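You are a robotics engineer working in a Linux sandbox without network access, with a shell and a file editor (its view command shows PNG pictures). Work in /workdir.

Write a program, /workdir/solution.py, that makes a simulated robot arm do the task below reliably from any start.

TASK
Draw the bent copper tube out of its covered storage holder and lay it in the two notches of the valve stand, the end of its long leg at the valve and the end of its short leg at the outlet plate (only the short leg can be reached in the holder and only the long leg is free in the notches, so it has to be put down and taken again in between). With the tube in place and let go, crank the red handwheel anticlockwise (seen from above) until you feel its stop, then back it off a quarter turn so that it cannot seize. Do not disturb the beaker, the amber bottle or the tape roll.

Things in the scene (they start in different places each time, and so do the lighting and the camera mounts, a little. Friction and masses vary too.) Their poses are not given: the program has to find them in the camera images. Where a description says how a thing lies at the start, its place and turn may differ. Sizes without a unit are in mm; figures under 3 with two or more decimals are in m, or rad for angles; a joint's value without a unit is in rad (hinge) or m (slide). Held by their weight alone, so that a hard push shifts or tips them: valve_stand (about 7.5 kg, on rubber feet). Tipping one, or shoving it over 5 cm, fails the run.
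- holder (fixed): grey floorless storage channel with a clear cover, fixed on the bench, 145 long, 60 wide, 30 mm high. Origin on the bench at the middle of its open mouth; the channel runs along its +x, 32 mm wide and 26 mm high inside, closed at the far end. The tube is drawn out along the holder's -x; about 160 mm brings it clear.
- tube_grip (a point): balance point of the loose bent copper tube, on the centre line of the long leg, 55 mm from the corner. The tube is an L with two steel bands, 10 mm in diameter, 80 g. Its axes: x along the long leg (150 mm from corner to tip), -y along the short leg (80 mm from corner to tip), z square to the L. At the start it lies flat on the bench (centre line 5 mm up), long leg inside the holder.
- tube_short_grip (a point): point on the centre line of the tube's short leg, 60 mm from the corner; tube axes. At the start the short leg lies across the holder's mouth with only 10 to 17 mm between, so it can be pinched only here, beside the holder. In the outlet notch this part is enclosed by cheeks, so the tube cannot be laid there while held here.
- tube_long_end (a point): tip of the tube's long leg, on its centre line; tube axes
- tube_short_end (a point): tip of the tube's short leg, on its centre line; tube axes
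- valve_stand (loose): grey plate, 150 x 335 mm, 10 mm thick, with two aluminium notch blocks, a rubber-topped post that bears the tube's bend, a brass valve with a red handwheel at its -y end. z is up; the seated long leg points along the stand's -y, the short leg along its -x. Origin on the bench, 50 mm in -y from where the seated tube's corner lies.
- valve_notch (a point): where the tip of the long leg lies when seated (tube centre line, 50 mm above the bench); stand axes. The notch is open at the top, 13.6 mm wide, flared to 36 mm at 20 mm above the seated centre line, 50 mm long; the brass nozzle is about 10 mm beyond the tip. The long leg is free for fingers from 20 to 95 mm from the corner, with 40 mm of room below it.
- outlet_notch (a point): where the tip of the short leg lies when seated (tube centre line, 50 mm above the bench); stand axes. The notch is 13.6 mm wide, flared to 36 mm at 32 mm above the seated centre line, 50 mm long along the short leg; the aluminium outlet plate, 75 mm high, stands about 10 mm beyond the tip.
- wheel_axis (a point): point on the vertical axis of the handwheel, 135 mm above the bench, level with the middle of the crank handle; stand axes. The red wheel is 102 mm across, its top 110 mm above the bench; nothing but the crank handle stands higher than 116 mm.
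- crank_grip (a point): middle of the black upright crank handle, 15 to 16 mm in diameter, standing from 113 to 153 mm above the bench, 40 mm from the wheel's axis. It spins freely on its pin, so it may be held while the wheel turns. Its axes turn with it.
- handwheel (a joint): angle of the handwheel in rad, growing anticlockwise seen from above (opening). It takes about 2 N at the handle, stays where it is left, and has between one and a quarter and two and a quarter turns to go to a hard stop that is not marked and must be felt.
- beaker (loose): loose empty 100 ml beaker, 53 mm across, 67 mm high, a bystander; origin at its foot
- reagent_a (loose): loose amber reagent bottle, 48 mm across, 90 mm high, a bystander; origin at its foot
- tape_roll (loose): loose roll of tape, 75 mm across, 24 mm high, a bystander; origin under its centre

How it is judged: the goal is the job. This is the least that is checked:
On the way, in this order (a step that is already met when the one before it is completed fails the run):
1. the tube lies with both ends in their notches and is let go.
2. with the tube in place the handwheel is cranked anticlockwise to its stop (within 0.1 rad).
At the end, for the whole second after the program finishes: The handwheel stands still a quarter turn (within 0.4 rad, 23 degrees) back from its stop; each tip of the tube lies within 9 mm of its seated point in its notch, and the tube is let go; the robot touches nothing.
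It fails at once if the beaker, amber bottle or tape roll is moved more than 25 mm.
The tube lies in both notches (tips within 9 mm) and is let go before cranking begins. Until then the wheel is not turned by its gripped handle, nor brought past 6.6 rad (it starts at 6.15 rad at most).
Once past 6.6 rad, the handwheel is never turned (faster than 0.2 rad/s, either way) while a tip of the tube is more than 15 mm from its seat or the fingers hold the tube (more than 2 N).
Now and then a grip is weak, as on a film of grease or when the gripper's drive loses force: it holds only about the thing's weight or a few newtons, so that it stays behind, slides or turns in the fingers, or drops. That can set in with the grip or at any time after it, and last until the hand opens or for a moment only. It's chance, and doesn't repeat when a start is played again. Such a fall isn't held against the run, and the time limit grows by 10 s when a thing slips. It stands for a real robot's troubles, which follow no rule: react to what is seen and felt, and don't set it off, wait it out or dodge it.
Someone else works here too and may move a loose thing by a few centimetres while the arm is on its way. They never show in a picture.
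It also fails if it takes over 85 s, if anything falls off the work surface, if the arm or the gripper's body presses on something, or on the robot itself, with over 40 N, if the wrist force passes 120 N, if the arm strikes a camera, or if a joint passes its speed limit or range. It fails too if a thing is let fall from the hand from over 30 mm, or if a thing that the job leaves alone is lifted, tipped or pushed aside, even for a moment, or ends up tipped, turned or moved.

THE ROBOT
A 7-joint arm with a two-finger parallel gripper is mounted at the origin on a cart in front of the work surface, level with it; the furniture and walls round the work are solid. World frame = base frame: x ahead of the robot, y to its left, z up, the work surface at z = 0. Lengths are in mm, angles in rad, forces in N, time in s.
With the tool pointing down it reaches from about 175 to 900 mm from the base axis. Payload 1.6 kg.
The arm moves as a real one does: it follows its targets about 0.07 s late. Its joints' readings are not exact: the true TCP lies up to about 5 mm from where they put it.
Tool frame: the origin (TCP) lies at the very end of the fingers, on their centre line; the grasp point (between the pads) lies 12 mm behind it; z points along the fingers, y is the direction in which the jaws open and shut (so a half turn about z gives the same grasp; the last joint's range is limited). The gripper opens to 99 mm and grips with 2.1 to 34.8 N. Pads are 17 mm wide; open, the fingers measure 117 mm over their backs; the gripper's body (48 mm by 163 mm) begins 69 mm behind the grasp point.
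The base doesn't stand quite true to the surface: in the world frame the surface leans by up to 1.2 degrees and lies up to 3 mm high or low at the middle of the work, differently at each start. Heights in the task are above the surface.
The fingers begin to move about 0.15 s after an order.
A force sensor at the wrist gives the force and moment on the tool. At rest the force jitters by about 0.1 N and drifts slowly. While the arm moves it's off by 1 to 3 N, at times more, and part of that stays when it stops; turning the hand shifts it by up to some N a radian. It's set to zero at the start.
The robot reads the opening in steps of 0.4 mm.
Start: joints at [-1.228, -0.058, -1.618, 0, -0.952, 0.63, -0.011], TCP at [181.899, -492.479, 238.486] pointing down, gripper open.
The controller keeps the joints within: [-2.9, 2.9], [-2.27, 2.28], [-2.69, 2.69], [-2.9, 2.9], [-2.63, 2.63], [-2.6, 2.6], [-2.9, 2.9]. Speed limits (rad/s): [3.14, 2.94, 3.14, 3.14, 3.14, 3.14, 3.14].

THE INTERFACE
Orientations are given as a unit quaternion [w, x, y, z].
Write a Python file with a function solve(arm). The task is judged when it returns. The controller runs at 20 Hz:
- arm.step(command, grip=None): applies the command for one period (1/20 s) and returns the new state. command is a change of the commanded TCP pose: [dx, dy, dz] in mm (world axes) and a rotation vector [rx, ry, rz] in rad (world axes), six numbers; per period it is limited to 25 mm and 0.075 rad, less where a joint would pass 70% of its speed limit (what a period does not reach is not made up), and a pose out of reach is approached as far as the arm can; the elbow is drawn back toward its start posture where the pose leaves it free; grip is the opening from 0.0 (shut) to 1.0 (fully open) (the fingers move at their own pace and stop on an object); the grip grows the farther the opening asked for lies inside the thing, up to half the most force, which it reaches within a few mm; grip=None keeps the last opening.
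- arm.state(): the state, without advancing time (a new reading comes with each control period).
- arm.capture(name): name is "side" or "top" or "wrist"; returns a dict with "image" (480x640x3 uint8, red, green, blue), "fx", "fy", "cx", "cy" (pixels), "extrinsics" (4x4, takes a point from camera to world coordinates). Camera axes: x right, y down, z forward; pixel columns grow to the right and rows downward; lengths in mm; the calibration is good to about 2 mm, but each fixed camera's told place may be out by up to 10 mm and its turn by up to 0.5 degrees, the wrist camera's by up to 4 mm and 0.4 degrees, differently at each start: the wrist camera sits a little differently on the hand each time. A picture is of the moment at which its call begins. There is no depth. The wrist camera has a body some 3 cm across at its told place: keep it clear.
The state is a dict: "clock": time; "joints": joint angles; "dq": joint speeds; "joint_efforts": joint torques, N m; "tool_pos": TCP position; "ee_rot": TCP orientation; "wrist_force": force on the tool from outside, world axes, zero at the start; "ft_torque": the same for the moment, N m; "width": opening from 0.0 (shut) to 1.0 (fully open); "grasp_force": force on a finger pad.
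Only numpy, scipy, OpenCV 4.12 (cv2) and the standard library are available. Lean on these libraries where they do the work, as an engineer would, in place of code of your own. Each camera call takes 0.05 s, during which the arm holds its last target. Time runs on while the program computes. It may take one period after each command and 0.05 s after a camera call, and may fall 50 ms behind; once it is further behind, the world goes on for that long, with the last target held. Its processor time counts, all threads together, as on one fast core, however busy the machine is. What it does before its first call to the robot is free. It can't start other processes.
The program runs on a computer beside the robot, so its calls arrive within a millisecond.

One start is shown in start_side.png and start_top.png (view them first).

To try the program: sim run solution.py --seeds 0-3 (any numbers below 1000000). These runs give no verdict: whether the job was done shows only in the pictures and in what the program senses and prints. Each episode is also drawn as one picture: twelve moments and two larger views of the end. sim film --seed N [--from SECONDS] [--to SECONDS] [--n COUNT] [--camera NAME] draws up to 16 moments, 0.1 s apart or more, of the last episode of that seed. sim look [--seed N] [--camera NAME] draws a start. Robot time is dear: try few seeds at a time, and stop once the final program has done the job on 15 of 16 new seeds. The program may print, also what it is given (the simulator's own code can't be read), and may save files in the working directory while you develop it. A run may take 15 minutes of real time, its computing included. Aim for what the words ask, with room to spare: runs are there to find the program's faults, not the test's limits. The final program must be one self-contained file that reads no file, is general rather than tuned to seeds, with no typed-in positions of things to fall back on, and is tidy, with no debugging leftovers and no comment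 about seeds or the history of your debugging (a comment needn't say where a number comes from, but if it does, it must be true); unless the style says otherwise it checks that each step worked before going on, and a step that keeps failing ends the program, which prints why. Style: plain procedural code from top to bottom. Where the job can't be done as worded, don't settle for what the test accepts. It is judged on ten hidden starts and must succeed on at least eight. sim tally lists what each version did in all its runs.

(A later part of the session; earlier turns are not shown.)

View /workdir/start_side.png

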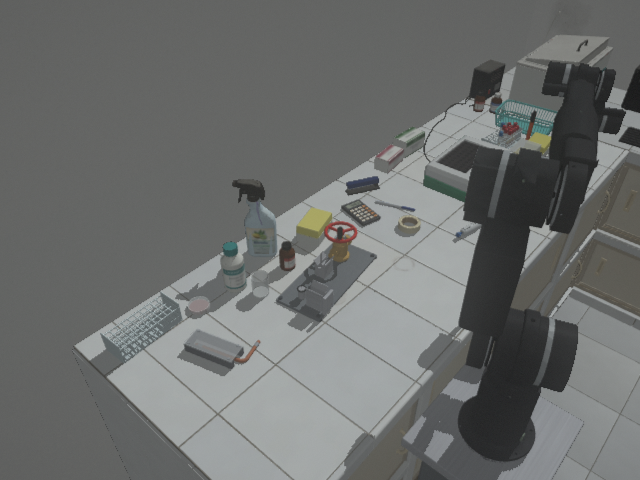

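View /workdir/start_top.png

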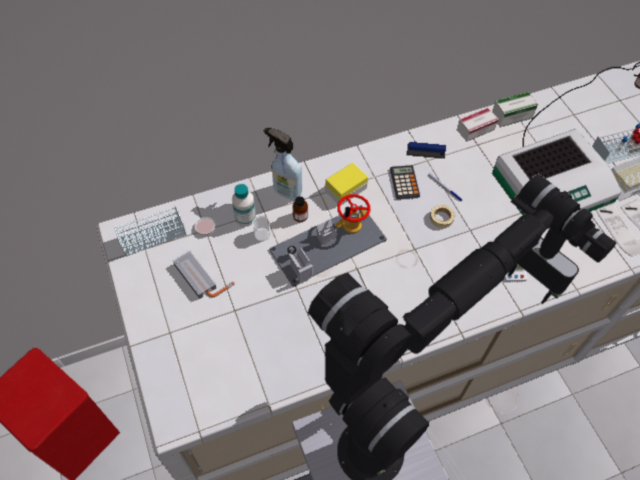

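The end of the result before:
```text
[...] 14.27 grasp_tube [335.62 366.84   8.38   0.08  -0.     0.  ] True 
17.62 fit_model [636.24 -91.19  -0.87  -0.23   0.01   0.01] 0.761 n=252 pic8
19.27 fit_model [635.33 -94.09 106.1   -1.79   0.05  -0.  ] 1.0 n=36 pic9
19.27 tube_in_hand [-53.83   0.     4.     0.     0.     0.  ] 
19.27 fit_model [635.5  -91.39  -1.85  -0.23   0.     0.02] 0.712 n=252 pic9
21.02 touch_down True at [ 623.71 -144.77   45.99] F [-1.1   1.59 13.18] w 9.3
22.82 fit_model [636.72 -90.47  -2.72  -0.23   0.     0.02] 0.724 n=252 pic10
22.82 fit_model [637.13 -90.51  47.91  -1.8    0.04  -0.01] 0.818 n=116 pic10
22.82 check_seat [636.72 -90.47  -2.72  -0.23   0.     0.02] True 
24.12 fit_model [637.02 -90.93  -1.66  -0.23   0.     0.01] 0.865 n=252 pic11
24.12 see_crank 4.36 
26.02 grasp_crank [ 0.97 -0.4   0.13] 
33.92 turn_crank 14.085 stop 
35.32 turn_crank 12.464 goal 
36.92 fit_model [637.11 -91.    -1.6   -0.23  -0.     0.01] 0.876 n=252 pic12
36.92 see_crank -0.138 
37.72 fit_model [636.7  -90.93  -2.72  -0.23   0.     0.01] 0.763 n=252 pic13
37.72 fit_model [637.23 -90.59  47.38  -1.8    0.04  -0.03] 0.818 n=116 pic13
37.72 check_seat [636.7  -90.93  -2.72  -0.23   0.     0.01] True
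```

View /workdir/pics/film_5_0.png

```bash
cd /workdir; cat > tr.py <<'E'
import sys,lib,numpy as np
np.set_printoptions(precision=1,suppress=True,linewidth=200)
S,C=lib.load(f'd/r{sys.argv[1]}.pkl');P=C[0]['s']['tool_pos'].copy()
k=int(sys.argv[4]) if len(sys.argv)>4 else 1
for i,(s,c,g) in enumerate(S):
    P=P+c[:3]
    if float(sys.argv[2])<=s['clock']<=float(sys.argv[3]) and i%k==0: print(f"{s['clock']:.2f}",s['tool_pos'],'lag',P-s['tool_pos'],'F',s['wrist_force'],f"w{s['width']*99:.1f} g{s['grasp_force']:.1f}")
E
cat > sh.py <<'E'
import sys,lib,cv2
S,C=lib.load(f'd/r{sys.argv[1]}.pkl')
ks=[int(k) for k in sys.argv[2:]] or [i for i,c in enumerate(C) if c['name']=='wrist']
I=[]
for k in ks:
    im=cv2.convertScaleAbs(C[k]['image'][...,::-1],alpha=1.4);cv2.putText(im,f"{k} {C[k]['s']['clock']:.1f}",(5,25),0,.8,(0,255,255),2);I.append(im)
g=lib.grid(I,4 if len(I)>9 else 3);cv2.imwrite('m.png',cv2.resize(g,None,fx=.7,fy=.7,interpolation=cv2.INTER_AREA))
E
python3 tr.py 66576 6.7 9.8 2; echo; python3 tr.py 66576 19.3 21.5 2; echo;python3 tr.py 66576 25.5 33.3 4;echo; python3 tr.py 66576 33.3 34.4;python3 tr.py 66576 34.4 35.6 3; python3 sh.py 66576
```

View /workdir/m.png

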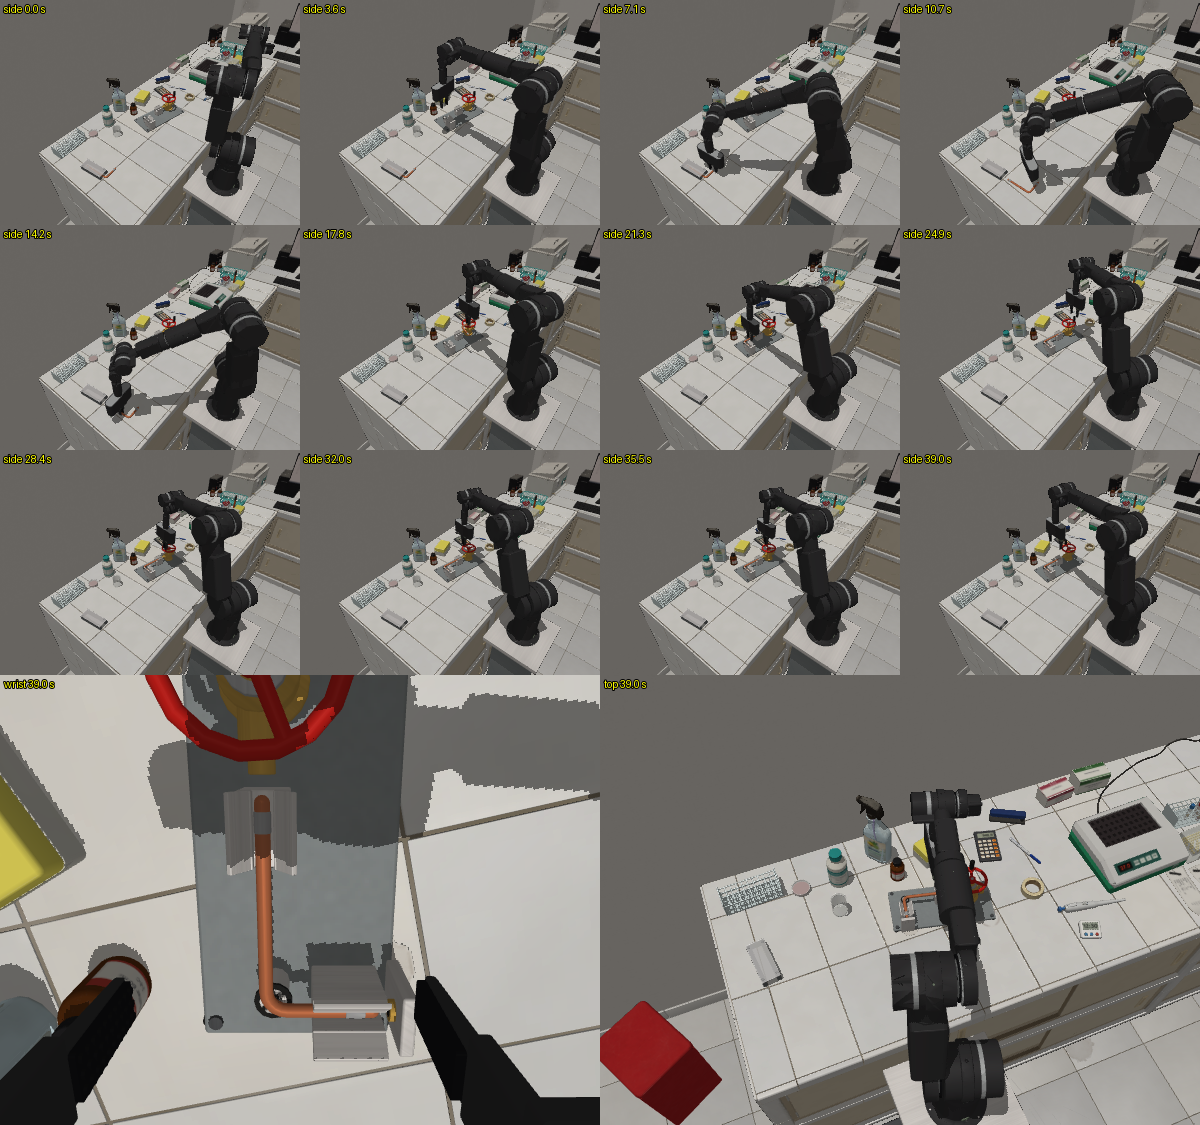

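```text
6.77 [502.6 318.1   8.3] lag [1.2 0.8 1.9] F [-1.1 -3.  -0.4] w36.0 g0.0
6.87 [503.2 318.4   9.3] lag [0.6 0.5 0.8] F [-1.  -2.8  0.2] w36.0 g0.0
6.97 [503.9 318.8  10.2] lag [-0.1  0.1 -1.4] F [-1.1 -2.9  0.2] w36.0 g0.0
7.07 [504.4 319.1   9.6] lag [-0.6 -0.3 -2.2] F [-1.1 -2.9  0.2] w36.0 g0.0
7.17 [504.5 319.2   8.1] lag [-0.7 -0.3 -2.1] F [-1.  -2.6  0.5] w36.0 g0.0
7.27 [504.2 319.    6.2] lag [-0.4 -0.1 -1.6] F [-1.2 -2.7 -0.1] w36.0 g0.0
7.37 [504.2 319.    5.5] lag [-0.4 -0.1  0.7] F [-2.6 -3.9 10.2] w36.0 g5.2
7.47 [504.4 319.1   6.2] lag [-0.6 -0.2 -0. ] F [-1. -3. -0.] w36.0 g0.0
7.57 [504.2 319.    6.2] lag [-0.4 -0.1 -0.1] F [-0.9 -2.9 -0.1] w30.3 g0.0
7.67 [504.  318.8   6.1] lag [-0.2  0.   0. ] F [-0.7 -2.9 -0.1] w9.3 g17.5
7.77 [504.  318.8   6.1] lag [-2.3 -0.1  0.1] F [-0.4 -2.6  0.5] w9.3 g17.4
7.87 [500.6 318.4   6.1] lag [-9.6 -0.6  0.3] F [ 1.5 -2.6  4.3] w9.3 g17.4
7.97 [487.1 316.7   6.1] lag [-9.  -0.   0.5] F [-0.4 -2.7  1.2] w9.3 g17.4
8.07 [471.8 314.8   6.5] lag [-6.4  0.8  0.3] F [-1.3 -2.5 -0.4] w9.3 g17.4
8.17 [459.1 314.1   7.2] lag [-6.6  0.5 -0.1] F [-1.5 -3.  -0.5] w9.3 g17.4
8.27 [446.7 313.4   7.5] lag [-7.   0.  -0.2] F [-0.7 -2.9 -0.9] w9.3 g17.4
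8.37 [434.1 312.5   7.6] lag [-7.3 -0.1 -0. ] F [-1.2 -3.6 -0.9] w9.3 g17.4
8.47 [421.4 311.5   7.8] lag [-7.4 -0.2  0. ] F [-1.4 -3.1 -0.8] w9.3 g17.4
8.57 [408.7 310.5   8.1] lag [-7.5 -0.3  0. ] F [-0.6 -3.1 -1.3] w9.3 g17.4
8.67 [395.9 309.5   8.3] lag [-7.5 -0.4 -0. ] F [-0.9 -3.4 -1.3] w9.3 g17.4
8.77 [383.2 308.5   8.6] lag [-7.6 -0.5 -0.1] F [-0.2 -2.9 -1. ] w9.3 g17.4
8.87 [370.3 307.5   8.8] lag [-7.6 -0.5 -0. ] F [-1.3 -2.9 -1.4] w9.3 g17.4
8.97 [357.5 306.4   9.1] lag [-7.6 -0.6 -0.1] F [-1.3 -3.6 -0.3] w9.3 g17.4
9.07 [346.  305.3   9.5] lag [-2.5 -0.  -0.4] F [-2.2 -3.3 -0.9] w9.3 g17.4
9.17 [342.7 305.4  10.4] lag [ 0.8 -0.1 -1.2] F [-1.2 -2.9 -0.6] w9.3 g17.4
9.27 [343.1 305.7   9.8] lag [ 0.4 -0.3 -0.7] F [-0.7 -2.9 -0.7] w9.3 g17.4
9.37 [343.3 305.4   8.8] lag [ 0.3 -0.1  0.4] F [-0.9 -3.  -0.1] w15.3 g0.0
9.47 [343.4 305.3   8.7] lag [ 0.1 -0.   0.5] F [-0.9 -3.   0. ] w32.4 g0.0
9.57 [343.5 305.4   8.9] lag [-0.  -0.   0.3] F [-0.9 -3.   0.1] w35.7 g0.0
9.67 [343.8 305.5   9.3] lag [-0.3 -0.2 -0.2] F [-1.  -3.1  0.1] w36.0 g0.0
9.77 [342.6 304.5  11.6] lag [ 0.9  0.8 11.9] F [-0.9 -2.6 -1.4] w36.0 g0.0

19.37 [ 625.  -146.7  105. ] lag [-1.2  0.8 -5.4] F [ 0.6 -0.5 -0.6] w9.3 g17.4
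19.47 [ 625.8 -145.4  100.3] lag [-2.4  0.4 -8.3] F [ 0.7 -0.3 -0.3] w9.3 g17.4
19.57 [ 623.6 -144.5   91.1] lag [-0.4 -0.1 -2.9] F [ 0.9 -0.5 -1.4] w9.3 g17.4
19.67 [ 621.9 -144.4   86.4] lag [ 1.3 -0.2  1.8] F [ 0.5 -0.1 -1.5] w9.3 g17.4
19.77 [ 622.9 -144.7   86.5] lag [ 0.3  0.1 -2.5] F [ 0.7 -0.3 -0.3] w9.3 g17.4
19.87 [ 624.5 -145.1   83.7] lag [-1.2  0.5 -5.3] F [ 0.7 -0.8 -0.6] w9.3 g17.4
19.97 [ 623.7 -144.8   77.2] lag [-0.4  0.2 -4.3] F [ 0.8 -0.7 -0.5] w9.3 g17.4
20.07 [ 623.1 -144.7   70.6] lag [ 0.2  0.1 -3.3] F [ 1.  -0.3 -1.3] w9.3 g17.4
20.17 [ 623.1 -144.7   64.9] lag [ 0.1  0.1 -3.2] F [ 1.  -0.8  0.3] w9.3 g17.4
20.27 [ 623.6 -144.8   59.9] lag [-0.3  0.2 -3.8] F [ 1.2 -1.   1.4] w9.3 g17.4
20.37 [ 623.8 -144.8   54.6] lag [-0.5  0.2 -4. ] F [ 1.  -0.9  1.3] w9.3 g17.4
20.47 [ 623.5 -144.7   49.7] lag [-0.3  0.  -0.5] F [ 1.5 -0.2  2.7] w9.3 g17.4
20.57 [ 623.2 -144.6   48.8] lag [ 0.  -0.   0.4] F [ 1.2 -0.2  3.1] w9.3 g17.4
20.67 [ 623.2 -144.7   49.1] lag [ 0.   0.  -0.6] F [ 0.3 -0.2  2.6] w9.3 g17.4
20.77 [ 623.4 -144.6   48.8] lag [-0.1  0.  -1.7] F [0.2 0.1 3.2] w9.3 g17.4
20.87 [ 623.5 -144.7   47.6] lag [-0.3  0.  -1.9] F [0.9 0.4 3.5] w9.3 g17.4
20.97 [ 623.7 -144.8   46.1] lag [-0.4  0.1 -1.8] F [ 0.1  1.1 10.5] w9.3 g17.4
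21.07 [ 623.8 -144.8   46.4] lag [-0.5  0.2  0.4] F [ 0.3 -0.1  3. ] w9.3 g17.4
21.17 [ 623.7 -144.8   46.6] lag [-0.5  0.1  0.2] F [ 0.9 -0.4  1.7] w9.3 g17.4
21.27 [ 623.5 -144.7   46.5] lag [-0.2  0.1  0.3] F [ 0.9 -0.2  0.2] w26.0 g0.0
21.37 [ 623.3 -144.6   46.5] lag [-0.   0.   0.3] F [ 0.8 -0.2  0.2] w34.9 g0.0
21.47 [ 623.1 -144.6   46.5] lag [ 0.1 -0.   0.3] F [ 0.8 -0.3  0.1] w36.0 g0.0

25.67 [ 565.2 -340.2  120.4] lag [-0.2  0.  -0.3] F [ 0.8 -0.3  0.2] w49.9 g0.0
25.87 [ 565.2 -340.2  120.5] lag [-0.2  0.  -0.3] F [ 0.8 -0.3  0.2] w33.5 g0.0
26.07 [ 565.3 -340.3  120.5] lag [ 0.  -0.1 -0.4] F [ 1.1  0.4 -0.5] w14.6 g17.4
26.27 [ 567.2 -341.4  120.5] lag [ 3.1 -1.6 -0.5] F [-0.8  1.6 -0.6] w14.6 g17.4
26.47 [ 577.1 -345.5  120.4] lag [ 4.7 -0.7 -0.4] F [-1.1  1.6  1.2] w14.6 g17.4
26.67 [ 591.6 -346.6  120.3] lag [ 4.   1.2 -0.1] F [-1.7  1.2  3.1] w14.6 g17.4
26.87 [ 604.9 -342.8  120.4] lag [3.6 2.8 0.1] F [-2.4 -0.7  1.2] w14.6 g17.4
27.07 [ 616.2 -334.4  120.5] lag [2.5 3.9 0.2] F [-0.4 -2.2 -0.4] w14.6 g17.4
27.27 [ 624.  -322.6  120.6] lag [1.1 4.4 0.1] F [-0.4 -2.3 -1.8] w14.6 g17.4
27.47 [ 627.1 -309.   120.8] lag [-0.3  4.7  0. ] F [-0.4 -2.4 -1.3] w14.6 g17.4
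27.67 [ 625.4 -295.1  121. ] lag [-1.7  4.4 -0.1] F [ 0.3 -2.8 -2.7] w14.6 g17.4
27.87 [ 619.  -282.6  121.1] lag [-3.   3.5 -0.4] F [ 0.7 -3.7 -2.2] w14.6 g17.4
28.07 [ 608.9 -273.3  121.2] lag [-4.1  2.5 -0.6] F [ 1.7 -3.6 -1.5] w14.6 g17.4
28.27 [ 596.6 -267.8  121.3] lag [-5.2  0.9 -0.8] F [ 1.4 -6.  -1.9] w14.6 g17.4
28.47 [ 583.1 -266.9  121.4] lag [-5.6 -1.1 -1.1] F [ 3.4 -3.7 -1.1] w14.6 g17.4
28.67 [ 569.5 -270.9  121.3] lag [-4.7 -2.8 -1.1] F [ 4.2 -1.   1.9] w14.6 g17.4
28.87 [ 557.9 -279.4  121.2] lag [-3.2 -3.8 -0.9] F [3.2 0.5 3.8] w14.6 g17.4
29.07 [ 550.2 -291.3  121. ] lag [-1.7 -4.5 -0.6] F [4.6 0.8 5.8] w14.6 g17.4
29.27 [ 547.1 -304.8  120.9] lag [-0.  -4.9 -0.3] F [4.6 1.7 4.4] w14.6 g17.4
29.47 [ 548.8 -318.5  120.7] lag [ 1.7 -4.7  0.1] F [4.1 3.4 4.5] w14.6 g17.4
29.67 [ 554.9 -330.6  120.5] lag [ 3.6 -4.   0.5] F [2.9 4.2 3.6] w14.6 g17.4
29.87 [ 564.8 -340.   120.5] lag [ 5.1 -2.6  0.8] F [0.8 4.2 2.8] w14.6 g17.4
30.07 [ 577.  -345.6  120.4] lag [ 6.4 -0.7  1. ] F [-0.3  4.3  2.6] w14.6 g17.4
30.27 [ 590.9 -346.7  120.4] lag [6.4 1.6 1.3] F [-1.7  2.4 -0.2] w14.6 g17.4
30.47 [ 605.1 -342.6  120.5] lag [4.9 3.2 1.1] F [-1.8 -0.6 -3.7] w14.6 g17.4
30.67 [ 615.4 -335.2  120.6] lag [1.9 2.2 0.7] F [-1.4 -1.1 -5.3] w14.6 g17.4
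30.87 [ 619.3 -330.6  120.7] lag [1.2 1.6 0.2] F [-0.5 -1.6 -7.4] w14.6 g17.4
31.07 [ 622.1 -326.4  120.7] lag [ 0.9  1.6 -0.4] F [-1.1 -1.5 -6. ] w14.6 g17.4
31.27 [ 624.4 -321.8  120.7] lag [ 0.6  1.6 -0.7] F [-2.7 -0.6 -4.5] w14.6 g17.4
31.47 [ 626.  -317.1  120.7] lag [ 0.2  1.9 -0.8] F [-3.9 -0.9 -0.8] w14.6 g17.4
31.67 [ 627.  -312.3  120.7] lag [-0.2  2.  -0.9] F [-3.3 -1.5  0.2] w14.6 g17.4
31.87 [ 627.3 -307.3  120.7] lag [-0.6  2.1 -0.8] F [-2.9 -2.   1.1] w14.6 g17.4
32.07 [ 627.  -302.4  120.8] lag [-1.   2.1 -0.7] F [-2.  -2.3  1.7] w14.6 g17.4
32.27 [ 626.1 -297.3  120.9] lag [-1.2  1.9 -0.6] F [-1.  -2.8  1.6] w14.6 g17.4
32.47 [ 624.5 -292.4  121. ] lag [-1.4  1.7 -0.5] F [-0.1 -2.6  1.9] w14.6 g17.4
32.67 [ 622.3 -287.7  121. ] lag [-1.5  1.4 -0.3] F [ 1.  -2.7  1.4] w14.6 g17.4
32.87 [ 619.5 -283.3  121. ] lag [-1.4  1.2 -0.2] F [ 1.6 -2.3  1.3] w14.6 g17.4
33.07 [ 616.2 -279.4  121.1] lag [-1.4  1.1 -0.2] F [ 1.8 -2.1  1.3] w14.6 g17.4
33.27 [ 612.4 -275.9  121.2] lag [-1.3  0.9 -0.1] F [ 2.2 -2.2  1.1] w14.6 g17.4

33.32 [ 611.5 -275.1  121.2] lag [-1.3  0.9 -0.1] F [ 1.8 -2.4  0.9] w14.6 g17.4
33.37 [ 610.4 -274.3  121.2] lag [-1.3  0.9 -0.1] F [ 1.7 -2.8  0.9] w14.6 g17.4
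33.42 [ 609.4 -273.6  121.2] lag [-1.3  0.8 -0.1] F [ 1.6 -2.7  0.7] w14.6 g17.4
33.47 [ 608.4 -272.9  121.2] lag [-1.3  0.8 -0.1] F [ 1.5 -2.6  0.7] w14.6 g17.4
33.52 [ 607.3 -272.2  121.2] lag [-1.3  0.8 -0.1] F [ 1.4 -2.9  0.5] w14.6 g17.4
33.57 [ 606.2 -271.7  121.3] lag [-1.4  0.8 -0.1] F [ 1.8 -2.9  0.4] w14.6 g17.4
33.62 [ 605.1 -271.1  121.3] lag [-1.4  0.7 -0.1] F [ 1.9 -2.6  0.1] w14.6 g17.4
33.67 [ 604.  -270.5  121.3] lag [-1.4  0.7 -0.1] F [ 1.9 -3.   0.4] w14.6 g17.4
33.72 [ 602.9 -270.1  121.3] lag [-1.4  0.7 -0.1] F [ 1.9 -2.8  0. ] w14.6 g17.4
33.77 [ 601.7 -269.6  121.3] lag [-1.5  0.7 -0.1] F [ 2.1 -3.2 -0.1] w14.6 g17.4
33.82 [ 601.1 -269.3  121.4] lag [-2.   0.8 -0.2] F [ 4.7 -4.4 -1.9] w14.6 g17.4
33.87 [ 601.  -269.3  121.4] lag [-3.1  1.1 -0.2] F [ 6.8 -5.7 -4. ] w14.6 g17.4
33.92 [ 600.9 -269.3  121.4] lag [-4.3  1.4 -0.4] F [ 8.8 -6.7 -5. ] w14.6 g17.4
33.97 [ 600.9 -269.3  121.5] lag [-3.8  1.2 -0.5] F [10.1 -7.5 -6.8] w14.6 g17.4
34.02 [ 600.9 -269.2  121.5] lag [-3.1  0.9 -0.7] F [10.1 -7.4 -8.1] w14.6 g17.4
34.07 [ 600.9 -269.2  121.4] lag [-2.1  0.4 -0.7] F [ 8.4 -6.4 -4.5] w14.6 g17.4
34.12 [ 601.  -269.3  121.3] lag [-0.7 -0.1 -0.8] F [ 5.9 -4.9 -2.7] w14.6 g17.4
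34.17 [ 601.2 -269.3  121.3] lag [ 1.  -0.9 -0.8] F [ 2.7 -3.3  0.4] w14.6 g17.4
34.22 [ 601.3 -269.4  121.2] lag [ 3.  -2.  -0.7] F [-0.7 -1.3  3.1] w14.6 g17.4
34.27 [ 602.1 -269.7  121.2] lag [ 4.7 -3.1 -0.7] F [-1.5 -0.   4. ] w14.6 g17.4
34.32 [ 604.3 -270.7  121.2] lag [ 5.1 -3.9 -0.6] F [-1.3  1.1  3.2] w14.6 g17.4
34.37 [ 607.3 -272.4  121.2] lag [ 4.8 -4.5 -0.5] F [-1.1  1.5  4.1] w14.6 g17.4
34.52 [ 616.8 -280.1  121. ] lag [ 2.1 -4.7 -0.2] F [0.8 3.3 5.5] w14.6 g17.4
34.67 [ 623.1 -289.6  120.9] lag [ 0.5 -4.6  0.1] F [2.8 3.6 4.1] w14.6 g17.4
34.82 [ 626.4 -299.9  120.9] lag [-0.7 -4.5  0.2] F [4.7 3.4 1.6] w14.6 g17.4
34.97 [ 626.9 -310.6  120.8] lag [-1.6 -3.6  0.2] F [5.1 1.3 0.2] w14.6 g17.4
35.12 [ 625.1 -319.   120.7] lag [-1.1 -0.7  0.2] F [ 6.1 -0.2 -1.2] w14.6 g17.4
35.27 [ 624.4 -321.1  120.7] lag [-0.3  1.4  0.2] F [ 6.  -0.7 -2.2] w14.6 g17.4
35.42 [ 624.4 -321.1  120.7] lag [-0.4  1.4  0.2] F [ 5.9 -0.7 -2.2] w14.6 g17.4
35.57 [ 622.2 -320.5  120.5] lag [1.9 0.8 0.4] F [ 0.8 -0.3  0.2] w31.0 g0.0
```

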